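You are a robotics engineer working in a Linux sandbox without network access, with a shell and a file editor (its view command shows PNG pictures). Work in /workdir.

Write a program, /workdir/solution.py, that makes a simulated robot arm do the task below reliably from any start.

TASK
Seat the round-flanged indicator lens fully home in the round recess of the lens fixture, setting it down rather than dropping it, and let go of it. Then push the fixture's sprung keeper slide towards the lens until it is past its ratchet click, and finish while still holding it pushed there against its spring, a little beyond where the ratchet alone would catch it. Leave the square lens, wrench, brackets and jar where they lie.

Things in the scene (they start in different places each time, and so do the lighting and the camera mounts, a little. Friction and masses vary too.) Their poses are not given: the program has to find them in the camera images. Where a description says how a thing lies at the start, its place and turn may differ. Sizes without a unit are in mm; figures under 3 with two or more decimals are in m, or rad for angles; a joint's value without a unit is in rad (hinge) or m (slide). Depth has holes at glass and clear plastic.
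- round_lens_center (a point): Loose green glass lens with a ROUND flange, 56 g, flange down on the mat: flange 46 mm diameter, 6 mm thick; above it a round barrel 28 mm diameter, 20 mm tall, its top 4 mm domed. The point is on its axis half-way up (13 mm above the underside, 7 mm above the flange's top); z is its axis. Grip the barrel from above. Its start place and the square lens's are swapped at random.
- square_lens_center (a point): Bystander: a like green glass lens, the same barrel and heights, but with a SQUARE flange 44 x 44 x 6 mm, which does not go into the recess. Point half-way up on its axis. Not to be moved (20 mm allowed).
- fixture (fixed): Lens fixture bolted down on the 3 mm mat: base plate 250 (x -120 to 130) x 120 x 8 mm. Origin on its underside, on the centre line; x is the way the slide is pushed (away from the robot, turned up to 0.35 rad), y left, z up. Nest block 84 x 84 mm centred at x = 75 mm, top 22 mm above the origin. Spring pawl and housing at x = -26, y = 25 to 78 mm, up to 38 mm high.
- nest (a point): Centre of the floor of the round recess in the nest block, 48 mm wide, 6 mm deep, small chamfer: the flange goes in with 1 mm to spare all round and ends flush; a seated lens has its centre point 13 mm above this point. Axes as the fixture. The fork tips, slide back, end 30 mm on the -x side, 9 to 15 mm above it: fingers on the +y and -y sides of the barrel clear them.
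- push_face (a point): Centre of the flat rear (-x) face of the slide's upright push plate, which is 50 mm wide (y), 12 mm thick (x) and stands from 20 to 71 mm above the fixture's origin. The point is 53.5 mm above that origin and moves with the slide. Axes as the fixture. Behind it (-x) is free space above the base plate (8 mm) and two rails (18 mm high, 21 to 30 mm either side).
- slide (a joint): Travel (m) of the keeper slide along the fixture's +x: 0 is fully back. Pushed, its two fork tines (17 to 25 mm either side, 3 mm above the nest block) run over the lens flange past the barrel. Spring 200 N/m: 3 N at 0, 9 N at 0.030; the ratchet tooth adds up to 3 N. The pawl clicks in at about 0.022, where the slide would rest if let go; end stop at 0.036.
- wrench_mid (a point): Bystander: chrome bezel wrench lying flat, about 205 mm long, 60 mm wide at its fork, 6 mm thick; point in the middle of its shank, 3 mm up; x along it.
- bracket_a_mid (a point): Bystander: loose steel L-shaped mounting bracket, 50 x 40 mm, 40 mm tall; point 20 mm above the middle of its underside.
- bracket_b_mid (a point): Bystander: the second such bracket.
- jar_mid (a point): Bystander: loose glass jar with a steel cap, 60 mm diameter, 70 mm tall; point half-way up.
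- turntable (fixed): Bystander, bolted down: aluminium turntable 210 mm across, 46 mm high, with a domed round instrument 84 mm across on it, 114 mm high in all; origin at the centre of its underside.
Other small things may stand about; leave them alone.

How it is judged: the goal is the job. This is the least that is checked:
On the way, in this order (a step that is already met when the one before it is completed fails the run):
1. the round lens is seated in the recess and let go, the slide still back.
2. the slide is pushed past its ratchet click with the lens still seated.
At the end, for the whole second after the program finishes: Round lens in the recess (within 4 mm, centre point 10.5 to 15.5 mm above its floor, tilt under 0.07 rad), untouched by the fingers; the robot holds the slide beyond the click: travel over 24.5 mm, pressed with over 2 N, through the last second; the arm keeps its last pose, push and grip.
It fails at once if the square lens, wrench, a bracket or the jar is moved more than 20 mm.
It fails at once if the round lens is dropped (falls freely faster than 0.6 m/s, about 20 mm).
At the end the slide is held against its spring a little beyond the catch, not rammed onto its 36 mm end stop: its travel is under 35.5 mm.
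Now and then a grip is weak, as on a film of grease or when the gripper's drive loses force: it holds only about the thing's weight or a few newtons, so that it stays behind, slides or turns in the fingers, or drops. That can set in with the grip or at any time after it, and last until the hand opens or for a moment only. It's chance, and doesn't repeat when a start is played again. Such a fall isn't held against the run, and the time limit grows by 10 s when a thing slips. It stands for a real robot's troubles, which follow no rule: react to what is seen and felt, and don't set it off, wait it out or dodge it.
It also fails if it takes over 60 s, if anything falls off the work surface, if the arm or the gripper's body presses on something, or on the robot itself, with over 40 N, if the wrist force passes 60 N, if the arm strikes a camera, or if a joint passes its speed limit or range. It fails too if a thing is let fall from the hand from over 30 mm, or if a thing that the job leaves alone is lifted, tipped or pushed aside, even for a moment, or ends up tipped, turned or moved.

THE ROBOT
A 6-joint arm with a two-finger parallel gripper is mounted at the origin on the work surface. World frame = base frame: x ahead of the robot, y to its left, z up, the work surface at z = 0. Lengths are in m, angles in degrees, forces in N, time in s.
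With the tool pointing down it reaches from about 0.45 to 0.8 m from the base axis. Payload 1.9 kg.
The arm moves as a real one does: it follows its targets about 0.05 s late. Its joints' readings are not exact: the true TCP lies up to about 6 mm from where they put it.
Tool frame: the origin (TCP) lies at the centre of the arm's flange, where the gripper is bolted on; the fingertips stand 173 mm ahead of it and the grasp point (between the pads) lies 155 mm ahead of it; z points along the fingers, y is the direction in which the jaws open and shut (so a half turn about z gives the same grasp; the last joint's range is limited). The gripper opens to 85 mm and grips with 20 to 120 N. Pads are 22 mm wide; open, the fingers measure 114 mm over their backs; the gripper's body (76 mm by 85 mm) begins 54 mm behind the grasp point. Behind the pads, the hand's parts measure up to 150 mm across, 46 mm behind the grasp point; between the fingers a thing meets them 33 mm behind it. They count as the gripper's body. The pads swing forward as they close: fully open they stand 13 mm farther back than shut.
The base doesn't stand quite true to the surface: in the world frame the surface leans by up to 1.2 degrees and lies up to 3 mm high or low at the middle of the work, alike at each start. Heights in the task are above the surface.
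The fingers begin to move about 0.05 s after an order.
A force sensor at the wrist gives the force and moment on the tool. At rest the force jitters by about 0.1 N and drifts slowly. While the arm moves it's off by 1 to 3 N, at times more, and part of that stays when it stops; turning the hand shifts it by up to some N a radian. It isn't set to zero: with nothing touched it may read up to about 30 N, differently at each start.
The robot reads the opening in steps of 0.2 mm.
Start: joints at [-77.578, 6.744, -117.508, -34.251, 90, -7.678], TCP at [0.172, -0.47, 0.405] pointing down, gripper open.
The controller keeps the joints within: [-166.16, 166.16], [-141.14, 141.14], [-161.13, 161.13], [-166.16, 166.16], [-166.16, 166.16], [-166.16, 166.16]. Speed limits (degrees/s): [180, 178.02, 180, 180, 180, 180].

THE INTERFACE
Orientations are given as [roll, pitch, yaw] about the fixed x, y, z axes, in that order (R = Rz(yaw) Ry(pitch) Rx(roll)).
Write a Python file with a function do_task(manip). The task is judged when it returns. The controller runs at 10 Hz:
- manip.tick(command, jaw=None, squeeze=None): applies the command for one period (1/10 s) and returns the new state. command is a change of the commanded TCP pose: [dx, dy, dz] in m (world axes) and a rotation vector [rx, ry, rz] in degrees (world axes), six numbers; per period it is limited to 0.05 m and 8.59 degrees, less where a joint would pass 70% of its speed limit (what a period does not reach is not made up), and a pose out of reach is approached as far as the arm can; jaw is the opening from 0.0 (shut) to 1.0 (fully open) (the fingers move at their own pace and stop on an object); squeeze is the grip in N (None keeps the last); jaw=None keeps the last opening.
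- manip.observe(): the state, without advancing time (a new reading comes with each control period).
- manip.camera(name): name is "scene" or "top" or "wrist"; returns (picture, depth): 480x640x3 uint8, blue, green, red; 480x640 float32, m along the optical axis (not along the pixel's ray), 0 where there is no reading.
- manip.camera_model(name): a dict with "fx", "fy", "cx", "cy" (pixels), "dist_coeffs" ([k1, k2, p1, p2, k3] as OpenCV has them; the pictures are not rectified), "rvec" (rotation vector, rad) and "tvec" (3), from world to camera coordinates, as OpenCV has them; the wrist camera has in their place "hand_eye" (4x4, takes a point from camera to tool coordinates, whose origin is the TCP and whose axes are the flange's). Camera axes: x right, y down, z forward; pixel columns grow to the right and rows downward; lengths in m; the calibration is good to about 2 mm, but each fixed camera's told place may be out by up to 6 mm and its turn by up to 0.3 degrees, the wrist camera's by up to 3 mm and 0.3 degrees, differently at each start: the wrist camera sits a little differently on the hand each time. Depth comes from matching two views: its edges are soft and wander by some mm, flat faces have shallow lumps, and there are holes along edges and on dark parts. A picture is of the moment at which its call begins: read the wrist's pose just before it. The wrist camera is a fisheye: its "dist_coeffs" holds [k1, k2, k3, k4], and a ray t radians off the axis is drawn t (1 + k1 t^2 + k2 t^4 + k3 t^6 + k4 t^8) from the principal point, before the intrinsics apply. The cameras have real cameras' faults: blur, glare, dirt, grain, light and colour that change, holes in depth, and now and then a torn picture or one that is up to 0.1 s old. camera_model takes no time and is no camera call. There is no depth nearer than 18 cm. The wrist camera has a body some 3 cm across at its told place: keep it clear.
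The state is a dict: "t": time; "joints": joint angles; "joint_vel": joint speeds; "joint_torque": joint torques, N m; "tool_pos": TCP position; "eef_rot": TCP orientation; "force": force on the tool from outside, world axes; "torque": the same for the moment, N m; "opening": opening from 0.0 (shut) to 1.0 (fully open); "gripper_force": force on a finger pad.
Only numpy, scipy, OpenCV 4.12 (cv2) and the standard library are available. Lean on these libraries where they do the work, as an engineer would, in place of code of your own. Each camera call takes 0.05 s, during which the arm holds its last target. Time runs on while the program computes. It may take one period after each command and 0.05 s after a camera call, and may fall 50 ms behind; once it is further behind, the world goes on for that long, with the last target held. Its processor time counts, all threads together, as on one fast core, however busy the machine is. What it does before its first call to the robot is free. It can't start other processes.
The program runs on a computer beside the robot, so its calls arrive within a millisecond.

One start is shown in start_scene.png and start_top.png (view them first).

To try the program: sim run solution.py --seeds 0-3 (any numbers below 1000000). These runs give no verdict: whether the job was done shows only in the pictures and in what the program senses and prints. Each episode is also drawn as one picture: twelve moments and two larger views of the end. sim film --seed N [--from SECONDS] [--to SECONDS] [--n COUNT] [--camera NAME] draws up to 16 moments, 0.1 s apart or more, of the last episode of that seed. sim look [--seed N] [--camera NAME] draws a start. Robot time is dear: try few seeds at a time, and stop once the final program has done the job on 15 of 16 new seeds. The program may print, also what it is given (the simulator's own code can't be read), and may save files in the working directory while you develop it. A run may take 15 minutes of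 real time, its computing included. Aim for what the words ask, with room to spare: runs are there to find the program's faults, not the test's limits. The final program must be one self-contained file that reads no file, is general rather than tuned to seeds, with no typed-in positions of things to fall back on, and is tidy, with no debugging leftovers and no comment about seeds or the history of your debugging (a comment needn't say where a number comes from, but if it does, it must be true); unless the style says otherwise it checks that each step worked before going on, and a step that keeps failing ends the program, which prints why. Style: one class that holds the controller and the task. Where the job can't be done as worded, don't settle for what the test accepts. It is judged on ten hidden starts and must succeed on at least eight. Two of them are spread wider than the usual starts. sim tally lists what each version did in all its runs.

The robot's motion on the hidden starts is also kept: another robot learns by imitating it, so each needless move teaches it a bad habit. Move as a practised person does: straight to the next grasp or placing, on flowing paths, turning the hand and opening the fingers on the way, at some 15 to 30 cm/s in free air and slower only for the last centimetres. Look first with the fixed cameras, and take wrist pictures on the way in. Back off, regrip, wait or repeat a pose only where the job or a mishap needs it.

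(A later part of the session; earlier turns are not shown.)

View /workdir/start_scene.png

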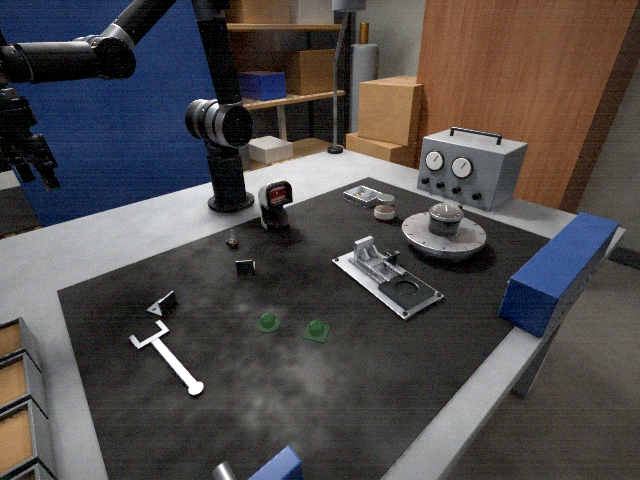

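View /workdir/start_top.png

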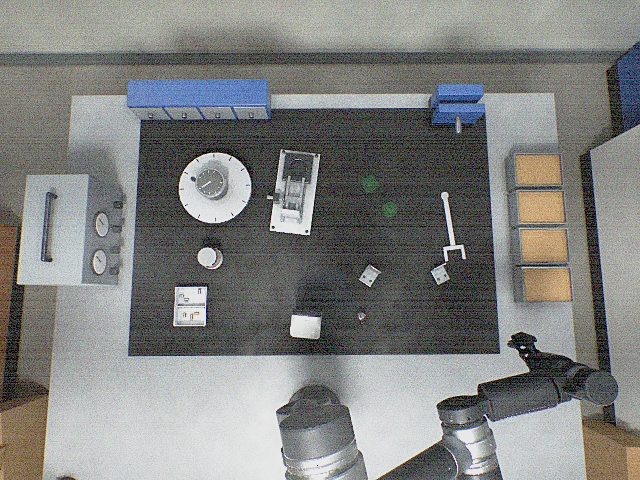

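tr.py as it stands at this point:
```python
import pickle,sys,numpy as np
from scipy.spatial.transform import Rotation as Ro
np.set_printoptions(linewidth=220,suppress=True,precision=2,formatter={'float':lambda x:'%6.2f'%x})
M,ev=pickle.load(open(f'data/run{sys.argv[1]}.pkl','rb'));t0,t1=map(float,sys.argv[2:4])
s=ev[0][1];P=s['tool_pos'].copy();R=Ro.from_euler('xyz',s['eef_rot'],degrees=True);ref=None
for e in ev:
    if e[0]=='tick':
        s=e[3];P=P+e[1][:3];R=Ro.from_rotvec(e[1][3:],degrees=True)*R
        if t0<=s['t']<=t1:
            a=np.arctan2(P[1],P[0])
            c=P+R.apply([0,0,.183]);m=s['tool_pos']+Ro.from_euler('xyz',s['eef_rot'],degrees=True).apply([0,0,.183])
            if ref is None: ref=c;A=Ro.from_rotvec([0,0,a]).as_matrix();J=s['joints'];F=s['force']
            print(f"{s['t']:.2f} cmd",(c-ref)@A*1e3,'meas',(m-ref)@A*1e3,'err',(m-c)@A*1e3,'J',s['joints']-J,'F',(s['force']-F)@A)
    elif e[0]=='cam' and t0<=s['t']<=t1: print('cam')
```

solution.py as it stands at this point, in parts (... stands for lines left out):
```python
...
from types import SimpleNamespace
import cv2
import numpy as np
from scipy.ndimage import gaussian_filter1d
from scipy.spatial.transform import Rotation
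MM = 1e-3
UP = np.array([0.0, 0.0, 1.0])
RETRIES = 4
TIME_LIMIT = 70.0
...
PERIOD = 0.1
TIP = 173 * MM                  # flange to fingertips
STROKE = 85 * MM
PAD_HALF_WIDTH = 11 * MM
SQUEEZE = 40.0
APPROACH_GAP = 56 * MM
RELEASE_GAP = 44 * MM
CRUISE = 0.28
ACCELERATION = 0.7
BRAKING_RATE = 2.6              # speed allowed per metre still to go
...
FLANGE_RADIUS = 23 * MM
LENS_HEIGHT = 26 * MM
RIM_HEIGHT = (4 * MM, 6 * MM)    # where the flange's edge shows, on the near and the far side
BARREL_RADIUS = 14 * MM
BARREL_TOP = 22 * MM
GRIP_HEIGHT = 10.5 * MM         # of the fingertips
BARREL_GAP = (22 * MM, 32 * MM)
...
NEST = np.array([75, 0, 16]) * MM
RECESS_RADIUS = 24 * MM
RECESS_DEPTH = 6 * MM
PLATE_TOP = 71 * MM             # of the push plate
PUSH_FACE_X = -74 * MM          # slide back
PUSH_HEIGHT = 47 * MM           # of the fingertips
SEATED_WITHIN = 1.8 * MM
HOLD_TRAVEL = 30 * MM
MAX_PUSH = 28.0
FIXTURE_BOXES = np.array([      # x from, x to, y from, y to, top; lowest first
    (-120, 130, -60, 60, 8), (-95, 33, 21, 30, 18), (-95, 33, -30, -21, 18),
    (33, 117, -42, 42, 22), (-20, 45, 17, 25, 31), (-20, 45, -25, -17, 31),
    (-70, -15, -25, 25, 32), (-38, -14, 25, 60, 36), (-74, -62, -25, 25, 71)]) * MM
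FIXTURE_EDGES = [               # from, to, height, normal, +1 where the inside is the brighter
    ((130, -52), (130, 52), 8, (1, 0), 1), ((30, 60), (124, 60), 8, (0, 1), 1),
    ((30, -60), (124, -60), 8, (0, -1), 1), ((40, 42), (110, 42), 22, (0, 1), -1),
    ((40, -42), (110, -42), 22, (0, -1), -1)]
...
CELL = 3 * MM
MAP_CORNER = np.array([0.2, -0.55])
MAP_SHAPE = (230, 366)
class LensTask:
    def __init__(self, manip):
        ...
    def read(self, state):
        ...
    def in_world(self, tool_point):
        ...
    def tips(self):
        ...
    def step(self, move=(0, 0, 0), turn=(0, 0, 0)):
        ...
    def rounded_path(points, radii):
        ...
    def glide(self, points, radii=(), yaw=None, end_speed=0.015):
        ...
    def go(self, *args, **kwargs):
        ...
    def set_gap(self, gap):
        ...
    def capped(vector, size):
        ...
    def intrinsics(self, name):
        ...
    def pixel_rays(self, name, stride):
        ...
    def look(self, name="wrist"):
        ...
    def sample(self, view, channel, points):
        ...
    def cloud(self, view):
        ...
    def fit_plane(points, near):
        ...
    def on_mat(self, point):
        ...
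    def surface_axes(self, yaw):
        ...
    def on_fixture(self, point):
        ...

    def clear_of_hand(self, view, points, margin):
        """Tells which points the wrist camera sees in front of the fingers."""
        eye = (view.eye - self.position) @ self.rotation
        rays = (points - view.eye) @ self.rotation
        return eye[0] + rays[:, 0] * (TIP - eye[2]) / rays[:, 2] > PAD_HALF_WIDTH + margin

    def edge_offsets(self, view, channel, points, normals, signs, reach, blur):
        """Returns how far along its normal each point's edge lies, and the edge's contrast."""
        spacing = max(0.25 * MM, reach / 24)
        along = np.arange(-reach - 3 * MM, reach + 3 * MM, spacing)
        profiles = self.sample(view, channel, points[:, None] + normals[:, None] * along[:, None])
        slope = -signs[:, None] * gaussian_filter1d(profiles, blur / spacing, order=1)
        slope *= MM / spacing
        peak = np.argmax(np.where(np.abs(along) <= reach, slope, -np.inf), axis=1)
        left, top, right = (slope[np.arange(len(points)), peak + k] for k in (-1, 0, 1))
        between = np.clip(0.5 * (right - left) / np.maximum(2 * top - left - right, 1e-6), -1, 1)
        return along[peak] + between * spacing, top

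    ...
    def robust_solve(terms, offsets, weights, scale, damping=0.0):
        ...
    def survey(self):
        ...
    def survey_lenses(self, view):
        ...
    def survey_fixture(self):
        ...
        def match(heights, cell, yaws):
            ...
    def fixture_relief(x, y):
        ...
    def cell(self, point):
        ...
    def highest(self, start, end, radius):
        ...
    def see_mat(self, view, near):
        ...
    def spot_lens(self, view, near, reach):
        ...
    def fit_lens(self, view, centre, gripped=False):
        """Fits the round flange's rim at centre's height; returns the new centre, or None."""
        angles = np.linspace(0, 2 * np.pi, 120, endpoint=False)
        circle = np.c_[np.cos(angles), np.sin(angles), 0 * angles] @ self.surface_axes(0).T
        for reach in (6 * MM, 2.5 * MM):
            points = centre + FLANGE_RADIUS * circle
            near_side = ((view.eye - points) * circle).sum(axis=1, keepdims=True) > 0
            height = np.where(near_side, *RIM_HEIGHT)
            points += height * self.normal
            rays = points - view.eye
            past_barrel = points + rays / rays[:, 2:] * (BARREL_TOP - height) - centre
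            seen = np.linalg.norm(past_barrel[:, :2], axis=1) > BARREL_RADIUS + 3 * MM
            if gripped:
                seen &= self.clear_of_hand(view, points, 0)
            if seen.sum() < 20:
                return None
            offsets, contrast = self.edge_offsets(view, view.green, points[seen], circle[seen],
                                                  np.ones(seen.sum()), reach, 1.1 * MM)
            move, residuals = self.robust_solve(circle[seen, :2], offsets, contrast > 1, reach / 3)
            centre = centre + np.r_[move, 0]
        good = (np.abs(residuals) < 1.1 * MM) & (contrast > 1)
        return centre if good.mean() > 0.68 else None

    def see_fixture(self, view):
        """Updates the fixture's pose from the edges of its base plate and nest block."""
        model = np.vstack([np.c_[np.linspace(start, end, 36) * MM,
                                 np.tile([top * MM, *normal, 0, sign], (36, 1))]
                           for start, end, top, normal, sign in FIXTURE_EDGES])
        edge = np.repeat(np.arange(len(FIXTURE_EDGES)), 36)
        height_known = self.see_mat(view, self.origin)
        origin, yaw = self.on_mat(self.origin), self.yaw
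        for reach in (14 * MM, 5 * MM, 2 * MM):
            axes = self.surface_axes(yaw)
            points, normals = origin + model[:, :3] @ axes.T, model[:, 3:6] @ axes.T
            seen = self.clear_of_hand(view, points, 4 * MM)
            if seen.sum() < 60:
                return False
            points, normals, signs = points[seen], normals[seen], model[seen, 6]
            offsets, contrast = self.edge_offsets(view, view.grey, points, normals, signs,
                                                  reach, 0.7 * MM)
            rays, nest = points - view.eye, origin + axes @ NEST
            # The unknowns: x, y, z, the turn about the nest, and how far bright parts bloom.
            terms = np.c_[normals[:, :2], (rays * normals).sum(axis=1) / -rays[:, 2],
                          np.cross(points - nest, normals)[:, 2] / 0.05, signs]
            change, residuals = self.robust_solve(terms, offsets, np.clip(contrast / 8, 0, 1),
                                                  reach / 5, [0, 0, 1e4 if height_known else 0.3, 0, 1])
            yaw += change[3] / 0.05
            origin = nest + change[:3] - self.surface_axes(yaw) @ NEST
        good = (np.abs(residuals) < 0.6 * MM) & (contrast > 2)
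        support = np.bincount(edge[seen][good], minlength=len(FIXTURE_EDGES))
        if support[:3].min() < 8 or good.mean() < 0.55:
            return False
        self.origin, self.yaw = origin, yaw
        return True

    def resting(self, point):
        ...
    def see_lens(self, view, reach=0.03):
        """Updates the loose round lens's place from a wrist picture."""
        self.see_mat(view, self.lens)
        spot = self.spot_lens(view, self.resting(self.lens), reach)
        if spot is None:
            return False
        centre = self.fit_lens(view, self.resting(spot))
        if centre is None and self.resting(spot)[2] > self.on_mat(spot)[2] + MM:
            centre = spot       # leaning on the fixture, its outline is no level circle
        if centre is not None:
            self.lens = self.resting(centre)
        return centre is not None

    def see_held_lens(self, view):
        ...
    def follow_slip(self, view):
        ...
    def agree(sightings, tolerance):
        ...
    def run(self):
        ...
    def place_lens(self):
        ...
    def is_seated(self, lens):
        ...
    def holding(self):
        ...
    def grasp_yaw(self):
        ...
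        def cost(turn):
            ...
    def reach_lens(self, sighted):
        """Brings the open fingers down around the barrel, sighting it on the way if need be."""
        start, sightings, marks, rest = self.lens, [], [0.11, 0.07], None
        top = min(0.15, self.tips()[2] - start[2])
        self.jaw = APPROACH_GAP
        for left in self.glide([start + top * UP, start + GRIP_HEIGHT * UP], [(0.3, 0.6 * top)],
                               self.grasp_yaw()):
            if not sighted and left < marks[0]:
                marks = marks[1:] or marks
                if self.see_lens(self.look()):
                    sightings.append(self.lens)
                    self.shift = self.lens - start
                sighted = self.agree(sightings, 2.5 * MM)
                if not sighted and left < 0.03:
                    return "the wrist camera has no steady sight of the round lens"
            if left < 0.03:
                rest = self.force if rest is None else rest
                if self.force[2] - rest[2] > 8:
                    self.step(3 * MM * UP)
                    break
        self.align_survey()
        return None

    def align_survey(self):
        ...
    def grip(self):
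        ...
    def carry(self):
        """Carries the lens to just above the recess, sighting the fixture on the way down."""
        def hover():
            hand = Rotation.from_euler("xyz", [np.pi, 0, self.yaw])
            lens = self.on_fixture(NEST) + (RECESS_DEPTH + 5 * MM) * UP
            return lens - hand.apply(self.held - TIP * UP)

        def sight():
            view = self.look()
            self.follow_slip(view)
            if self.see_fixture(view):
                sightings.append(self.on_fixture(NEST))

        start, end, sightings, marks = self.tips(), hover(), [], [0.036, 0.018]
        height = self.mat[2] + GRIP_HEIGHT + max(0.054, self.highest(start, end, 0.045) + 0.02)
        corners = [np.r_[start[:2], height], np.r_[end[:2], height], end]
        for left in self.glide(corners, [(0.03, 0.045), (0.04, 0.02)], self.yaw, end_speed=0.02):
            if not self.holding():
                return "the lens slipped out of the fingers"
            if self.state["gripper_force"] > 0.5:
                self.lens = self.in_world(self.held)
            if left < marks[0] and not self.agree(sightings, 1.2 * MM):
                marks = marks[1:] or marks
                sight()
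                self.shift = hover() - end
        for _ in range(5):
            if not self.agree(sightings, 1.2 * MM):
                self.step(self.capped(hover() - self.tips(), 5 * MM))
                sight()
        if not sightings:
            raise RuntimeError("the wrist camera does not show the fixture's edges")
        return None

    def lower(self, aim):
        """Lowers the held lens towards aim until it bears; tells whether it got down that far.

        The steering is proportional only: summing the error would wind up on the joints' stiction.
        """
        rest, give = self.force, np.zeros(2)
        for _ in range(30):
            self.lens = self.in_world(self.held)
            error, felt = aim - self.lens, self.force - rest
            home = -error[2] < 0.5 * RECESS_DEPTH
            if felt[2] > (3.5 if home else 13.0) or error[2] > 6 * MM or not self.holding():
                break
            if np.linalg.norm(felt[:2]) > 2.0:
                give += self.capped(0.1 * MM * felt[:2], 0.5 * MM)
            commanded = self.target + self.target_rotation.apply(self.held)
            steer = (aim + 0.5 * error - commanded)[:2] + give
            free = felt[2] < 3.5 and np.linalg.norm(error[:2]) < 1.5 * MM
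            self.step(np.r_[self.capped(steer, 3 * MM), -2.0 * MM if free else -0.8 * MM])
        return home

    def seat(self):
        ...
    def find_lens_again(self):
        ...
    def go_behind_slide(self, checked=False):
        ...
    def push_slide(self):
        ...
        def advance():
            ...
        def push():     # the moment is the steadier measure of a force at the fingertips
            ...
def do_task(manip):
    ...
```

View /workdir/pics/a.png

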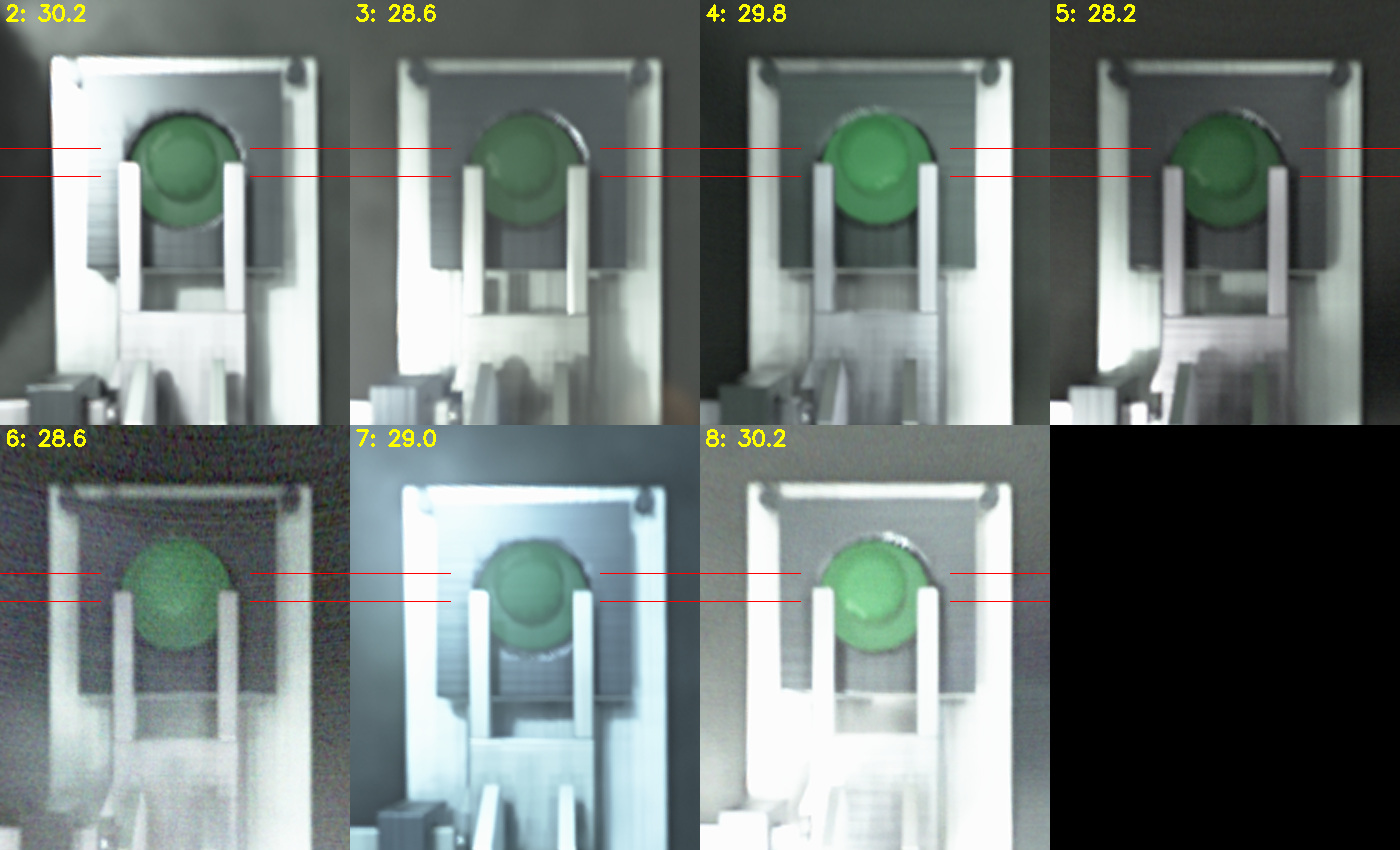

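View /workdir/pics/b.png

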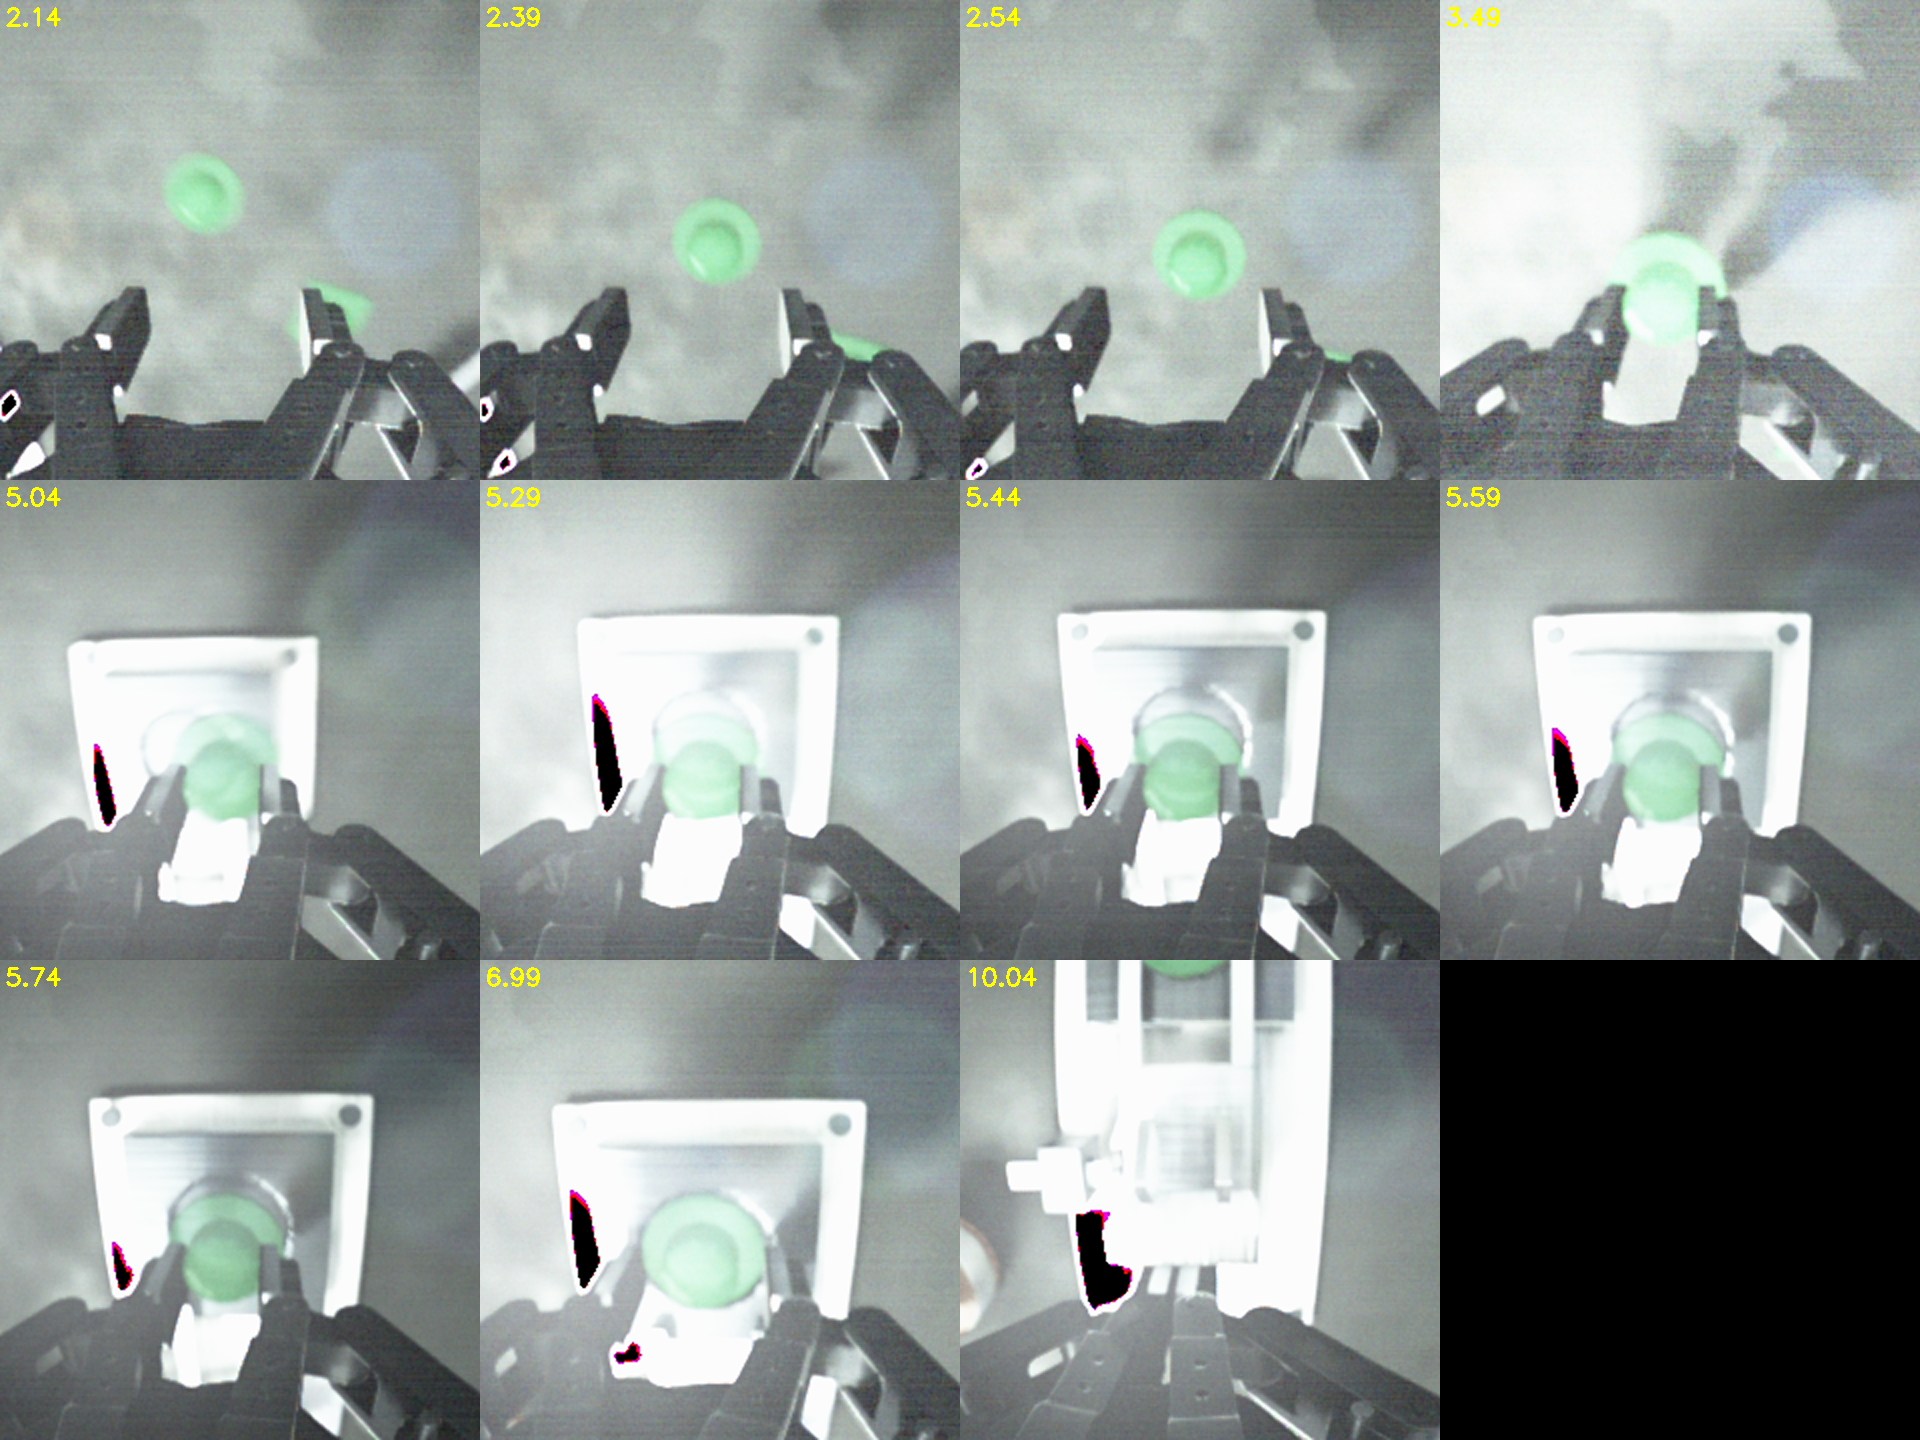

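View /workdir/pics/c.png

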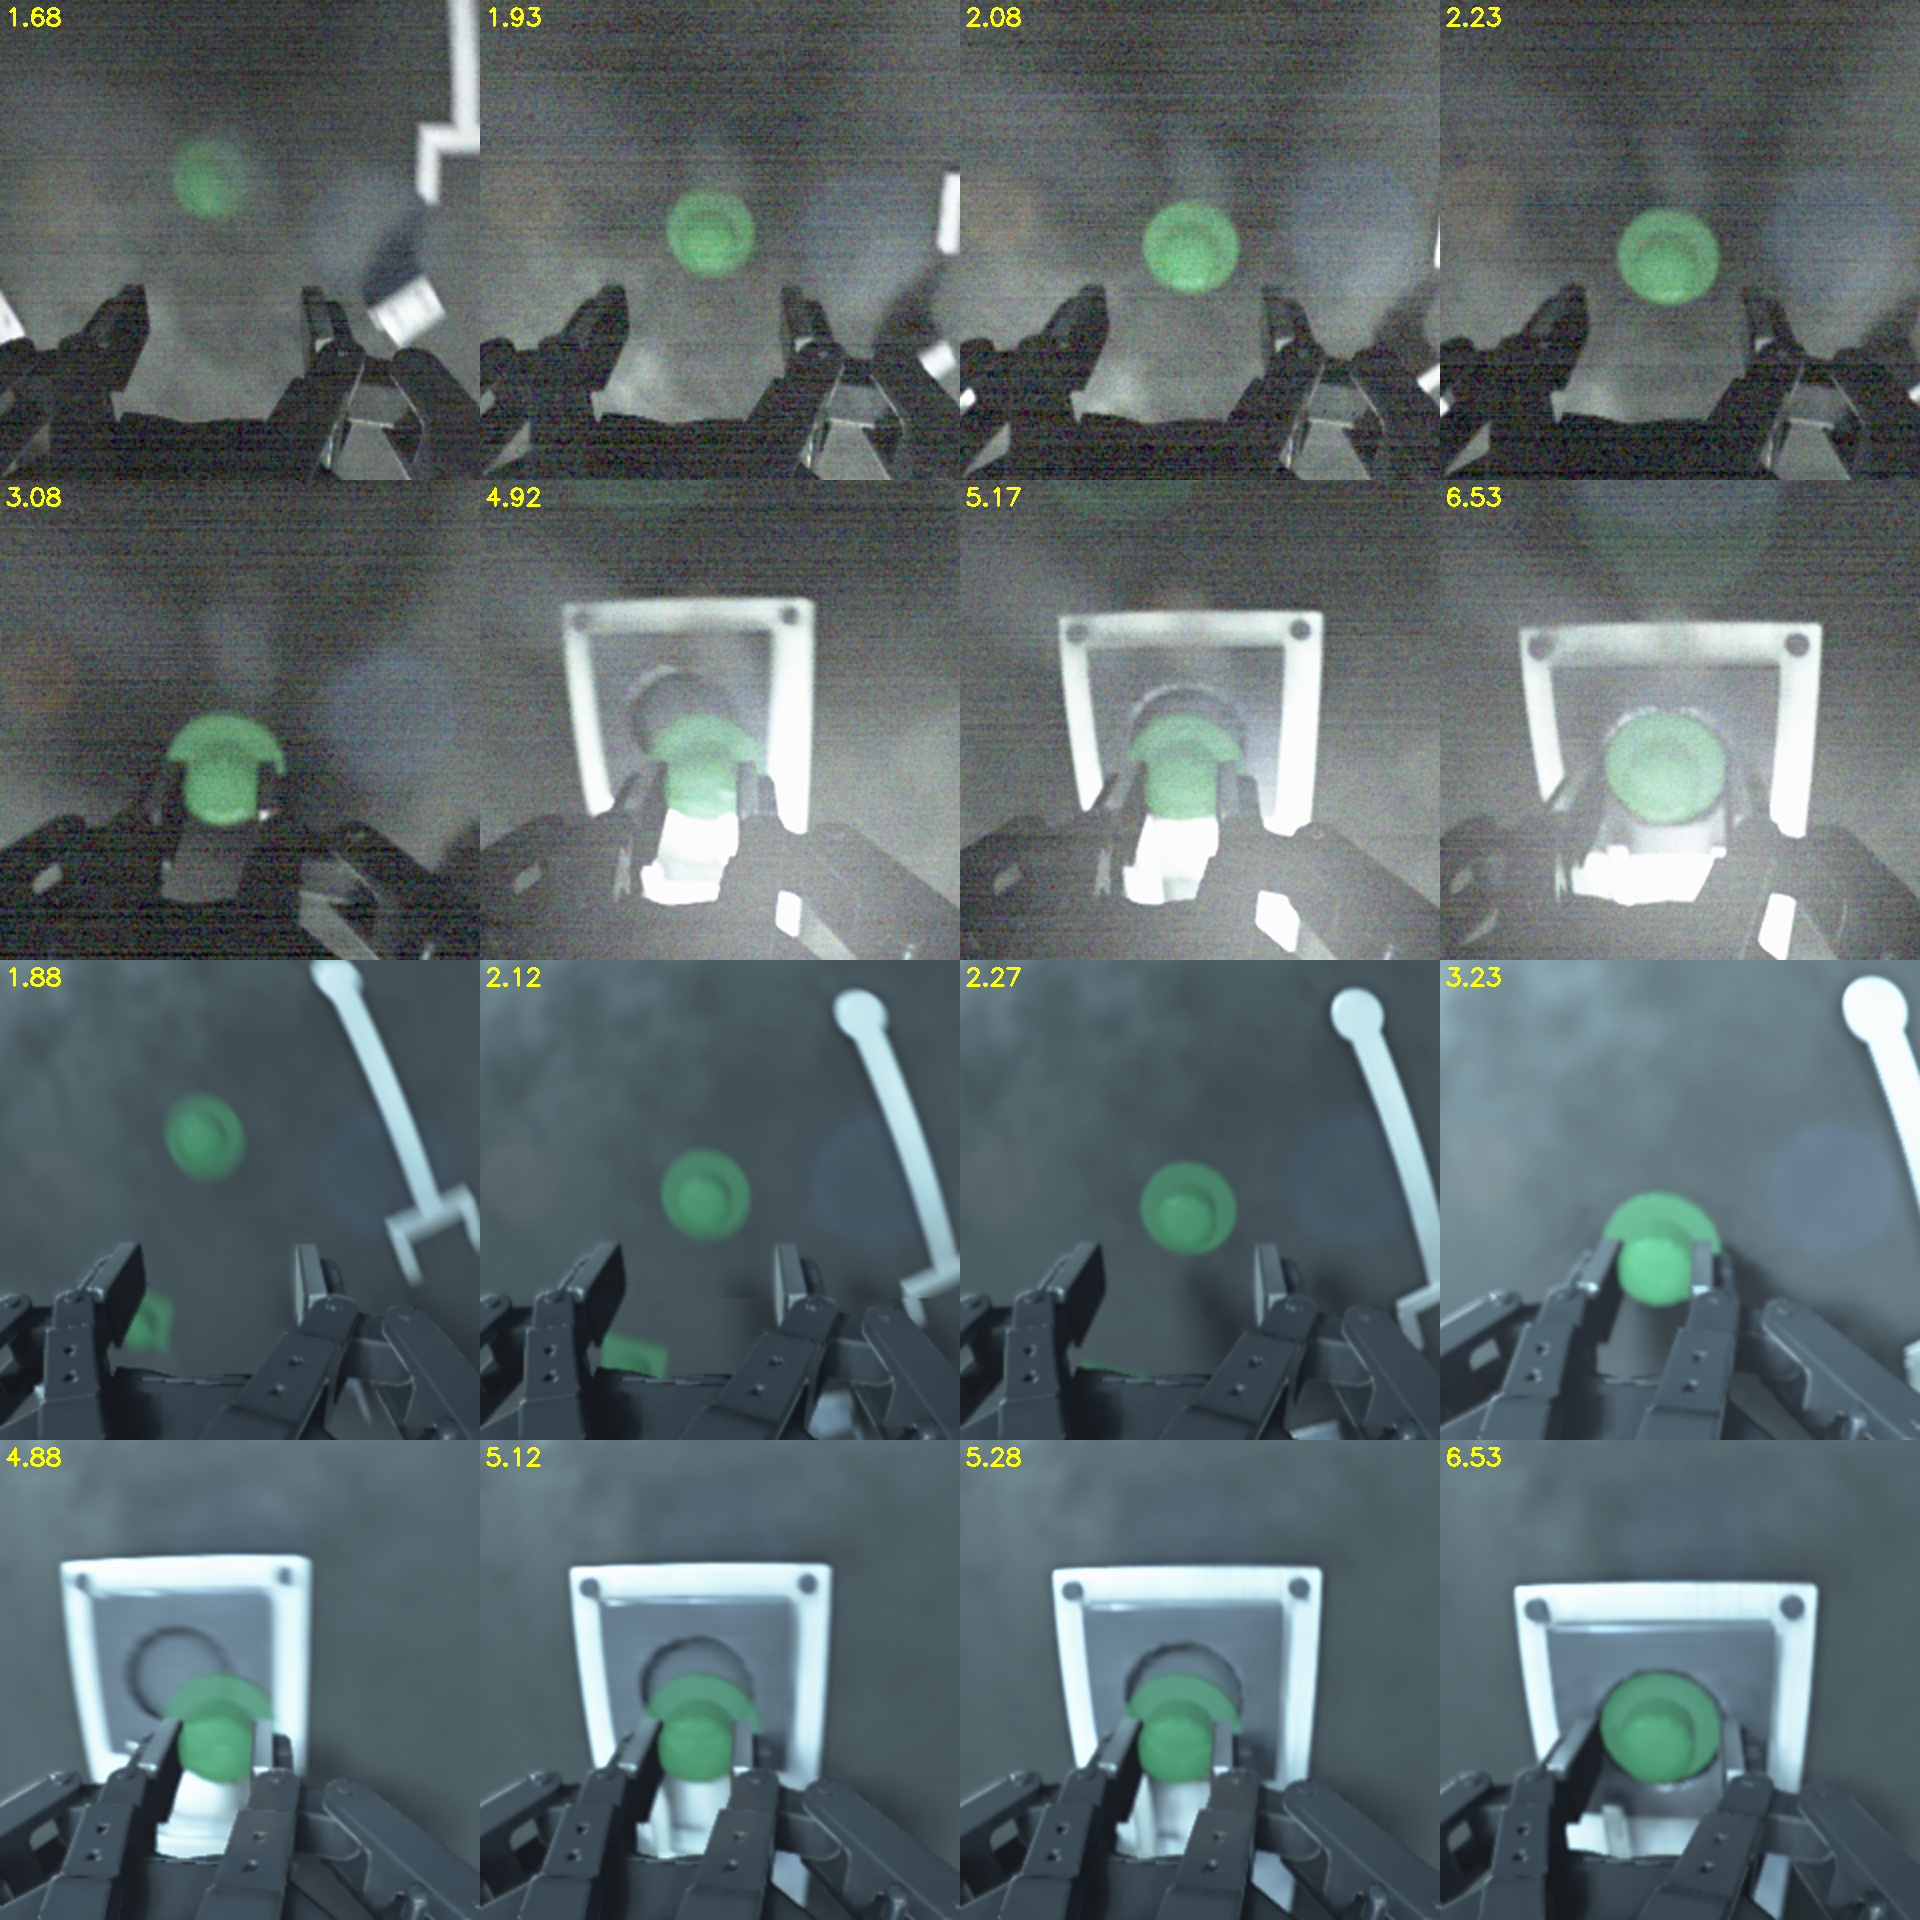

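```bash
cd /workdir; python3 tr.py 4 4.8 6.0 | cut -c1-150;echo; python3 tr.py 5 5.3 6.4| cut -c1-150; echo; python3 tr.py 6 5.1 6.3| cut -c1-150; echo; python3 tr.py 7 5.1 6.3| cut -c1-150
```

```text
4.87 cmd [  0.00   0.00   0.00] meas [  0.92  -2.25   4.66] err [  0.92  -2.25   4.66] J [  0.00   0.00   0.00   0.00   0.00   0.00] F [  0.00   0.00 
cam
5.02 cmd [  0.15   1.56  -5.54] meas [ -0.11   0.97  -2.72] err [ -0.26  -0.59   2.82] J [  0.30   0.98  -0.12  -0.90  -0.00   0.26] F [ -0.47  -1.34 
5.12 cmd [  0.21   1.64 -10.08] meas [  0.15   1.43  -7.74] err [ -0.06  -0.21   2.34] J [  0.35   1.77  -0.12  -1.72  -0.00   0.36] F [ -0.47  -1.30 
5.22 cmd [  0.23   1.63 -13.37] meas [ -0.08   1.45 -12.24] err [ -0.31  -0.18   1.13] J [  0.35   2.42  -0.12  -2.30  -0.00   0.36] F [ -0.15  -1.26 
5.32 cmd [  0.41   1.72 -15.37] meas [ -0.10   1.45 -14.85] err [ -0.51  -0.26   0.52] J [  0.35   2.81  -0.12  -2.69  -0.00   0.36] F [ -0.50  -1.24 
5.42 cmd [  0.42   1.72 -17.37] meas [  0.01   1.44 -16.47] err [ -0.41  -0.27   0.90] J [  0.35   3.08  -0.12  -2.98  -0.00   0.36] F [ -0.70  -1.05 
5.52 cmd [  0.37   1.72 -19.37] meas [  0.11   1.43 -18.25] err [ -0.26  -0.29   1.13] J [  0.35   3.36  -0.12  -3.29  -0.00   0.36] F [ -0.42  -1.09 
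5.62 cmd [  0.32   1.73 -21.37] meas [  0.09   1.47 -20.26] err [ -0.23  -0.25   1.11] J [  0.35   3.67  -0.12  -3.60  -0.00   0.36] F [ -0.46  -1.16 
5.72 cmd [  0.33   1.71 -23.37] meas [  0.01   1.75 -22.35] err [ -0.32   0.05   1.02] J [  0.38   3.99  -0.12  -3.91  -0.00   0.36] F [ -0.42  -1.46 
5.82 cmd [  0.37   1.57 -25.37] meas [ -0.12   1.75 -24.48] err [ -0.49   0.18   0.90] J [  0.38   4.30  -0.12  -4.21  -0.02   0.36] F [ -1.27  -1.59 
5.92 cmd [  0.43   1.57 -27.37] meas [  1.53   1.52 -24.57] err [  1.09  -0.05   2.81] J [  0.38   4.53  -0.03  -4.67  -0.03   0.36] F [ -3.10  -1.26 

5.42 cmd [  0.00   0.00   0.00] meas [  0.10  -1.64   2.25] err [  0.10  -1.64   2.25] J [  0.00   0.00   0.00   0.00   0.00   0.00] F [  0.00   0.00 
cam
5.57 cmd [ -0.40   0.93  -4.37] meas [  1.40   0.20  -0.35] err [  1.80  -0.73   4.02] J [  0.17   0.46  -0.03  -0.81   0.00   0.15] F [  0.13  -0.17 
5.67 cmd [ -0.60   1.24  -7.63] meas [  0.65   0.81  -4.66] err [  1.25  -0.43   2.97] J [  0.21   0.91  -0.19  -1.39   0.00   0.22] F [ -0.47  -0.08 
5.77 cmd [ -1.41   1.77  -8.43] meas [ -0.77   1.29  -8.09] err [  0.64  -0.48   0.34] J [  0.24   1.19  -0.40  -1.72   0.00   0.24] F [ -0.32   0.31 
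5.87 cmd [ -0.70   1.53 -10.43] meas [ -1.06   1.59  -8.98] err [ -0.37   0.05   1.44] J [  0.26   1.27  -0.51  -1.93   0.00   0.27] F [ -0.37  -0.02 
5.97 cmd [ -0.55   1.38 -12.43] meas [ -1.56   1.63 -11.86] err [ -1.01   0.25   0.57] J [  0.26   1.57  -0.51  -2.11   0.00   0.27] F [ -0.75   0.10 
6.07 cmd [ -0.30   1.36 -14.43] meas [ -1.75   1.63 -14.42] err [ -1.45   0.27   0.01] J [  0.26   1.87  -0.50  -2.35  -0.00   0.27] F [  0.55  -0.75 
6.17 cmd [ -0.20   1.36 -16.43] meas [ -1.26   1.60 -16.19] err [ -1.06   0.24   0.24] J [  0.26   2.14  -0.41  -2.56   0.00   0.27] F [ -0.19   0.22 
6.27 cmd [ -0.45   1.37 -18.43] meas [ -0.78   1.55 -17.70] err [ -0.33   0.18   0.73] J [  0.26   2.39  -0.35  -2.83   0.00   0.27] F [ -0.35   0.60 
6.37 cmd [ -0.69   1.40 -20.43] meas [ -0.13   1.51 -18.69] err [  0.57   0.11   1.74] J [  0.26   2.59  -0.34  -3.17   0.00   0.27] F [ -0.94   0.42 

5.17 cmd [  0.00   0.00   0.00] meas [ -1.23  -1.23   2.90] err [ -1.23  -1.23   2.90] J [  0.00   0.00   0.00   0.00   0.00   0.00] F [  0.00   0.00 
cam
5.33 cmd [  0.81   0.40  -5.09] meas [ -0.43   0.20  -3.49] err [ -1.24  -0.20   1.60] J [  0.14   0.92   0.20  -0.64  -0.00   0.12] F [ -0.42   0.04 
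5.42 cmd [  1.01   0.33  -8.91] meas [  0.67   0.12  -7.21] err [ -0.35  -0.22   1.70] J [  0.14   1.54   0.30  -1.29  -0.00   0.15] F [ -0.18  -0.07 
5.53 cmd [  1.09   0.31 -11.33] meas [  0.67   0.11 -10.66] err [ -0.42  -0.19   0.68] J [  0.14   2.00   0.31  -1.72  -0.00   0.15] F [ -0.30   0.26 
5.62 cmd [  1.39   0.37 -13.33] meas [  1.05   0.07 -12.45] err [ -0.34  -0.30   0.88] J [  0.14   2.29   0.34  -2.03  -0.00   0.15] F [ -0.33   0.07 
5.72 cmd [  1.20   0.39 -15.33] meas [  1.57   0.02 -13.88] err [  0.37  -0.37   1.45] J [  0.14   2.54   0.39  -2.32  -0.00   0.15] F [ -0.38   0.42 
5.83 cmd [  0.93   0.42 -17.33] meas [  1.88   0.03 -15.43] err [  0.94  -0.39   1.91] J [  0.14   2.79   0.39  -2.64  -0.00   0.15] F [ -0.76   0.02 
5.92 cmd [  0.78   0.42 -19.33] meas [  2.10   0.30 -17.10] err [  1.32  -0.11   2.24] J [  0.17   3.05   0.39  -2.95  -0.00   0.15] F [ -0.43   0.38 
6.03 cmd [  0.67   0.28 -21.33] meas [  2.20   0.35 -18.97] err [  1.53   0.07   2.37] J [  0.18   3.32   0.39  -3.25  -0.00   0.15] F [ -0.54  -0.19 
6.12 cmd [  0.62   0.26 -23.33] meas [  2.24   0.34 -20.91] err [  1.62   0.09   2.42] J [  0.18   3.59   0.39  -3.53  -0.00   0.15] F [ -0.54   0.04 
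6.22 cmd [  0.60   0.26 -25.33] meas [  2.59   0.31 -22.32] err [  1.99   0.05   3.01] J [  0.18   3.84   0.37  -3.90  -0.00   0.15] F [ -6.58   0.08 

5.12 cmd [  0.00   0.00   0.00] meas [ -1.43  -2.63   2.88] err [ -1.43  -2.63   2.88] J [  0.00   0.00   0.00   0.00   0.00   0.00] F [  0.00   0.00 
cam
5.28 cmd [  2.78   1.49  -5.59] meas [  0.32   1.08  -3.81] err [ -2.46  -0.41   1.78] J [  0.33   0.99   0.50  -0.37  -0.00   0.27] F [ -0.69  -1.03 
cam
5.42 cmd [  3.93   1.58 -10.48] meas [  3.36   1.23  -8.10] err [ -0.57  -0.35   2.38] J [  0.37   1.84   1.04  -0.86  -0.00   0.37] F [ -0.45  -0.39 
5.53 cmd [  4.35   1.49 -15.31] meas [  4.39   1.13 -12.60] err [  0.05  -0.36   2.70] J [  0.37   2.50   1.21  -1.43  -0.00   0.37] F [ -0.44  -0.05 
5.62 cmd [  4.74   1.57 -17.31] meas [  4.16   1.15 -17.15] err [ -0.59  -0.42   0.16] J [  0.37   3.03   1.26  -1.78  -0.00   0.37] F [ -0.46  -0.69 
5.72 cmd [  4.86   1.56 -19.31] meas [  4.75   1.10 -18.47] err [ -0.11  -0.46   0.84] J [  0.37   3.25   1.33  -2.01  -0.00   0.37] F [ -0.59  -0.56 
5.83 cmd [  4.57   1.58 -21.31] meas [  5.25   1.38 -19.58] err [  0.69  -0.20   1.73] J [  0.40   3.45   1.35  -2.29  -0.00   0.37] F [ -0.89  -0.63 
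5.92 cmd [  4.32   1.44 -23.31] meas [  5.58   1.46 -20.99] err [  1.26   0.02   2.31] J [  0.41   3.66   1.35  -2.59  -0.00   0.37] F [ -0.72  -0.57 
6.03 cmd [  4.15   1.40 -25.31] meas [  5.69   1.46 -22.78] err [  1.54   0.06   2.53] J [  0.41   3.90   1.35  -2.85   0.00   0.37] F [ -1.55  -0.22 
6.12 cmd [  4.10   1.40 -27.31] meas [  5.72   1.46 -24.74] err [  1.63   0.06   2.57] J [  0.41   4.14   1.35  -3.11   0.00   0.37] F [ -1.96  -0.23 
6.22 cmd [  4.08   1.40 -29.31] meas [  5.85   1.44 -26.42] err [  1.77   0.03   2.88] J [  0.41   4.37   1.32  -3.43  -0.00   0.37] F [ -9.42  -0.09
```

```bash
cd /workdir; python3 - <<'E'
s=open('solution.py').read()
def rep(a,b):
    global s
    assert a in s,a
    s=s.replace(a,b)
rep("(aim + 0.5 * error - commanded)","(aim + 0.7 * error - commanded)")
rep("""            free = felt[2] < 3.5 and np.linalg.norm(error[:2]) < 1.5 * MM
            self.step(np.r_[self.capped(steer, 3 * MM), -2.0 * MM if free else -0.8 * MM])""",
"""            free = felt[2] < 3.5 and np.linalg.norm(error[:2]) < 1.5 * MM and -error[2] > 2 * MM
            self.step(np.r_[self.capped(steer, 3 * MM), -2.0 * MM if free else -1.0 * MM])""")
rep("[0.036, 0.018]","[0.028, 0.018]")
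rep("else 0.3, 0, 1]","else 3, 0, 1]")
rep("""        for reach in (6 * MM, 2.5 * MM):
            points = centre""","""        blur = 0.007 * np.linalg.norm(centre - view.eye)
        for reach in (6 * MM, 2.5 * blur):
            points = centre""")
rep("reach, 1.1 * MM)","reach, blur)")
rep("np.abs(residuals) < 1.1 * MM","np.abs(residuals) < blur")
rep("""        self.see_mat(view, self.lens)
        spot = self.spot_lens(view, self.resting(self.lens), reach)
""","""        if not self.see_mat(view, self.lens):
            return False
        spot = self.spot_lens(view, self.resting(self.lens), reach)
""")
a=s.index("        start, sightings, marks, rest = self.lens");b=s.index("            if left < 0.03:\n                rest")
s=s[:a]+'''        def sight():
            if self.see_lens(self.look()):
                sightings.append(self.lens)
                self.shift = self.lens - start
            return self.agree(sightings, 2.5 * MM)

        start, sightings, marks, rest = self.lens, [], [0.1, 0.07], None
        top = min(0.15, self.tips()[2] - start[2])
        self.jaw = APPROACH_GAP
        for left in self.glide([start + top * UP, start + GRIP_HEIGHT * UP], [(0.3, 0.55 * top)],
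                               self.grasp_yaw()):
            if not sighted and left < marks[0]:
                marks = marks[1:] or marks
                sighted = sight()
            if not sighted and left < 0.05:     # any lower, and the wrist camera has no depth
                sighted = any(sight() for _ in range(4))
                if not sighted:
                    return "the wrist camera has no steady sight of the round lens"
'''+s[b:]
open('solution.py','w').write(s)
E
cat > drop.py <<'E'

PLAN={0:[.2,.085],1:[.062,.004],2:[.04,.13],3:[.10,.02]}
_init=LensTask.__init__
def init(self,m):
    _init(self,m);m.task=self;m.left=0;m.plan=None;m.carrying=False
LensTask.__init__=init
_carry=LensTask.carry
def carry(self):
    self.manip.carrying=True;r=_carry(self);self.manip.carrying=False;return r
LensTask.carry=carry
def hook(r,j):
    T=r.task
    if r.plan is None:
        for k in range(4):
            try: os.mkdir(f'data/lock{k}');break
            except FileExistsError: pass
        r.plan=PLAN[k];print('plan',r.plan)
    if r.carrying and r.plan and not r.left and T.position[2]>.23 and T.lens_d()<r.plan[0]+.01:
        r.plan.pop(0);r.left=1;print(f"{T.state['t']:.2f} DROP at",(T.in_world(T.held)-T.on_fixture(NEST))@T.surface_axes(T.yaw)*1e3)
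        return 30/85
    if not r.carrying: r.left=0
    return j
LensTask.lens_d=lambda s:np.linalg.norm((s.in_world(s.held)-s.on_fixture(NEST))[:2])
E
rm -rf data/lock*; cat solution.py tail.py drop.py > dev.py; sim run dev.py --seeds 8-11 | sed 's/array//g;s/np\.//g' | grep -v see_held
```

```text
seed 8: ran (17.82 s, 0.12 s of it while the program computed)
  peaks (forces smoothed over 0.04 s; joint_speed as a share of its limit): {'wrist_N': 18.26, 'joint_speed': 0.38}
  printed:
    0.00 survey (([ 425.05, -150.54,    0.94]), ([687.39, 172.89,  19.02]), float64(0.2))
    plan [0.2, 0.085]
    1.88 see_lens (True, ([ 425.27, -147.13,    4.39]))
    2.02 see_lens (True, ([ 424.48, -147.47,    4.43]))
    4.53 DROP at [-141.29 -118.33   38.97]
    4.8 s: the lens slipped out of the fingers; looking for the lens again
    5.83 see_lens (True, ([605.03,  66.56,   7.03]))
    5.97 see_lens (True, ([605.12,  66.62,   7.01]))
    8.07 DROP at [-54.92 -51.67  43.29]
    8.4 s: the lens slipped out of the fingers; looking for the lens again
    9.57 see_fixture (True, ([685.76, 174.95,  24.31]), 0.186)
    9.57 see_lens (True, ([696.5 , 152.83,  30.43]))
    9.72 see_fixture (True, ([686.01, 174.96,  24.17]), 0.187)
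    9.72 see_lens (True, ([696.58, 152.8 ,  30.37]))
    11.82 see_fixture (True, ([683.91, 176.63,  24.61]), 0.188)
    12.07 see_fixture (True, ([684.68, 176.51,  24.58]), 0.187)
    13.12 lower (True_, ([ 0.1 ,  0.21, -0.42]))
    13.43 see_fixture (True, ([685.19, 176.43,  24.91]), 0.189)
       lens-nest [-0.07  0.02  0.  ]
    Done at 16.5 s: lens seated, slide travel 29.7 mm, pressed with 9.2 N
    log 12
seed 9: ran (14.08 s, 0.13 s of it while the program computed)
  peaks (forces smoothed over 0.04 s; joint_speed as a share of its limit): {'wrist_N': 18.25, 'joint_speed': 0.5}
  printed:
    0.00 survey (([ 479.84, -173.57,    2.53]), ([573.73, 159.04,  19.52]), float64(0.175))
    plan [0.062, 0.004]
    1.88 see_lens (True, ([ 475.59, -178.43,    6.32]))
    2.13 see_lens (True, ([ 475.04, -178.13,    6.21]))
    4.73 DROP at [-26.79 -59.79  38.88]
    5.0 s: the lens slipped out of the fingers; looking for the lens again
    6.03 see_fixture (False, ([568.79, 154.47,  23.84]), 0.175)
    6.03 see_lens (True, ([577.06,  96.07,  23.77]))
    6.18 see_fixture (True, ([567.03, 156.63,  23.99]), 0.177)
    6.18 see_lens (True, ([577.32,  96.  ,  19.75]))
    6.33 see_fixture (False, ([567.03, 156.63,  23.98]), 0.177)
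    6.33 see_lens (True, ([577.44,  96.04,  19.7 ]))
    8.63 see_fixture (True, ([566.43, 157.03,  23.8 ]), 0.177)
    8.63 DROP at [  0.95 -13.02  35.93]
    8.78 see_fixture (True, ([566.93, 157.27,  23.78]), 0.18)
    9.0 s: the lens slipped out of the fingers; looking for the lens again
    9.93 see_fixture (True, ([566.75, 156.64,  23.97]), 0.179)
       lens-nest [-0.03  1.1  -0.02]
    9.93 see_lens (True, ([566.73, 157.74,  23.94]))
    10.08 see_fixture (True, ([566.73, 156.7 ,  23.92]), 0.182)
       lens-nest [0.03 0.89 0.06]
    10.08 see_lens (True, ([566.78, 157.6 ,  23.88]))
    Done at 12.7 s: lens seated, slide travel 29.7 mm, pressed with 8.8 N
    log 11
seed 10: ran (10.13 s, 0.13 s of it while the program computed)
  peaks (forces smoothed over 0.04 s; joint_speed as a share of its limit): {'wrist_N': 17.33, 'joint_speed': 0.25}
  printed:
    0.05 survey (([ 547.48, -214.19,   -4.77]), ([689.57, -19.63,  12.97]), float64(-0.25))
    plan [0.04, 0.13]
    1.98 see_lens (True, ([ 546.44, -211.48,    5.08]))
    2.23 see_lens (True, ([ 546.44, -211.31,    4.94]))
    4.53 DROP at [-16.25 -42.4   38.79]
    4.73 see_fixture (True, ([687.46, -17.2 ,  22.93]), -0.259)
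    4.9 s: the lens slipped out of the fingers; looking for the lens again
    5.88 see_fixture (True, ([687.89, -17.92,  22.88]), -0.256)
       lens-nest [ 0.81  0.24 -0.01]
    5.88 see_lens (True, ([688.7 , -17.68,  22.89]))
    6.03 see_fixture (True, ([687.8 , -17.91,  23.06]), -0.256)
       lens-nest [0.95 0.24 0.03]
    6.03 see_lens (True, ([688.77, -17.67,  23.02]))
    Done at 8.8 s: lens seated, slide travel 29.8 mm, pressed with 9.0 N
    log 9
seed 11: ran (14.52 s, 0.12 s of it while the program computed)
  peaks (forces smoothed over 0.04 s; joint_speed as a share of its limit): {'wrist_N': 18.67, 'joint_speed': 0.5}
  printed:
    0.05 survey (([ 350.9 , -277.39,   -1.08]), ([613.02, 146.05,  15.79]), float64(-0.325))
    plan [0.1, 0.02]
    1.38 see_lens (True, ([ 355.46, -278.21,    3.19]))
    1.52 see_lens (True, ([ 355.03, -278.27,    3.16]))
    4.62 DROP at [-21.91 -97.24  38.17]
    4.9 s: the lens slipped out of the fingers; looking for the lens again
    5.83 see_lens (True, ([583.91,  76.81,  10.71]))
    5.97 see_lens (True, ([583.86,  76.85,  10.82]))
    9.07 DROP at [ -2.76 -28.9   43.51]
    9.4 s: the lens slipped out of the fingers; looking for the lens again
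    10.28 see_fixture (True, ([617.62, 142.64,  22.59]), -0.34)
       lens-nest [-1.09 -0.14  0.05]
    10.28 see_lens (True, ([616.56, 142.5 ,  22.54]))
    10.43 see_fixture (True, ([617.61, 142.66,  22.6 ]), -0.34)
       lens-nest [-1.02 -0.08  0.04]
    10.43 see_lens (True, ([616.62, 142.57,  22.49]))
    Done at 13.2 s: lens seated, slide travel 29.7 mm, pressed with 8.8 N
    log 10
seed 8 drawn, picture: /workdir/pics/film_22_8.png
seed 9 drawn, picture: /workdir/pics/film_22_9.png
seed 10 drawn, picture: /workdir/pics/film_22_10.png
seed 11 drawn, picture: /workdir/pics/film_22_11.png
4 run
```

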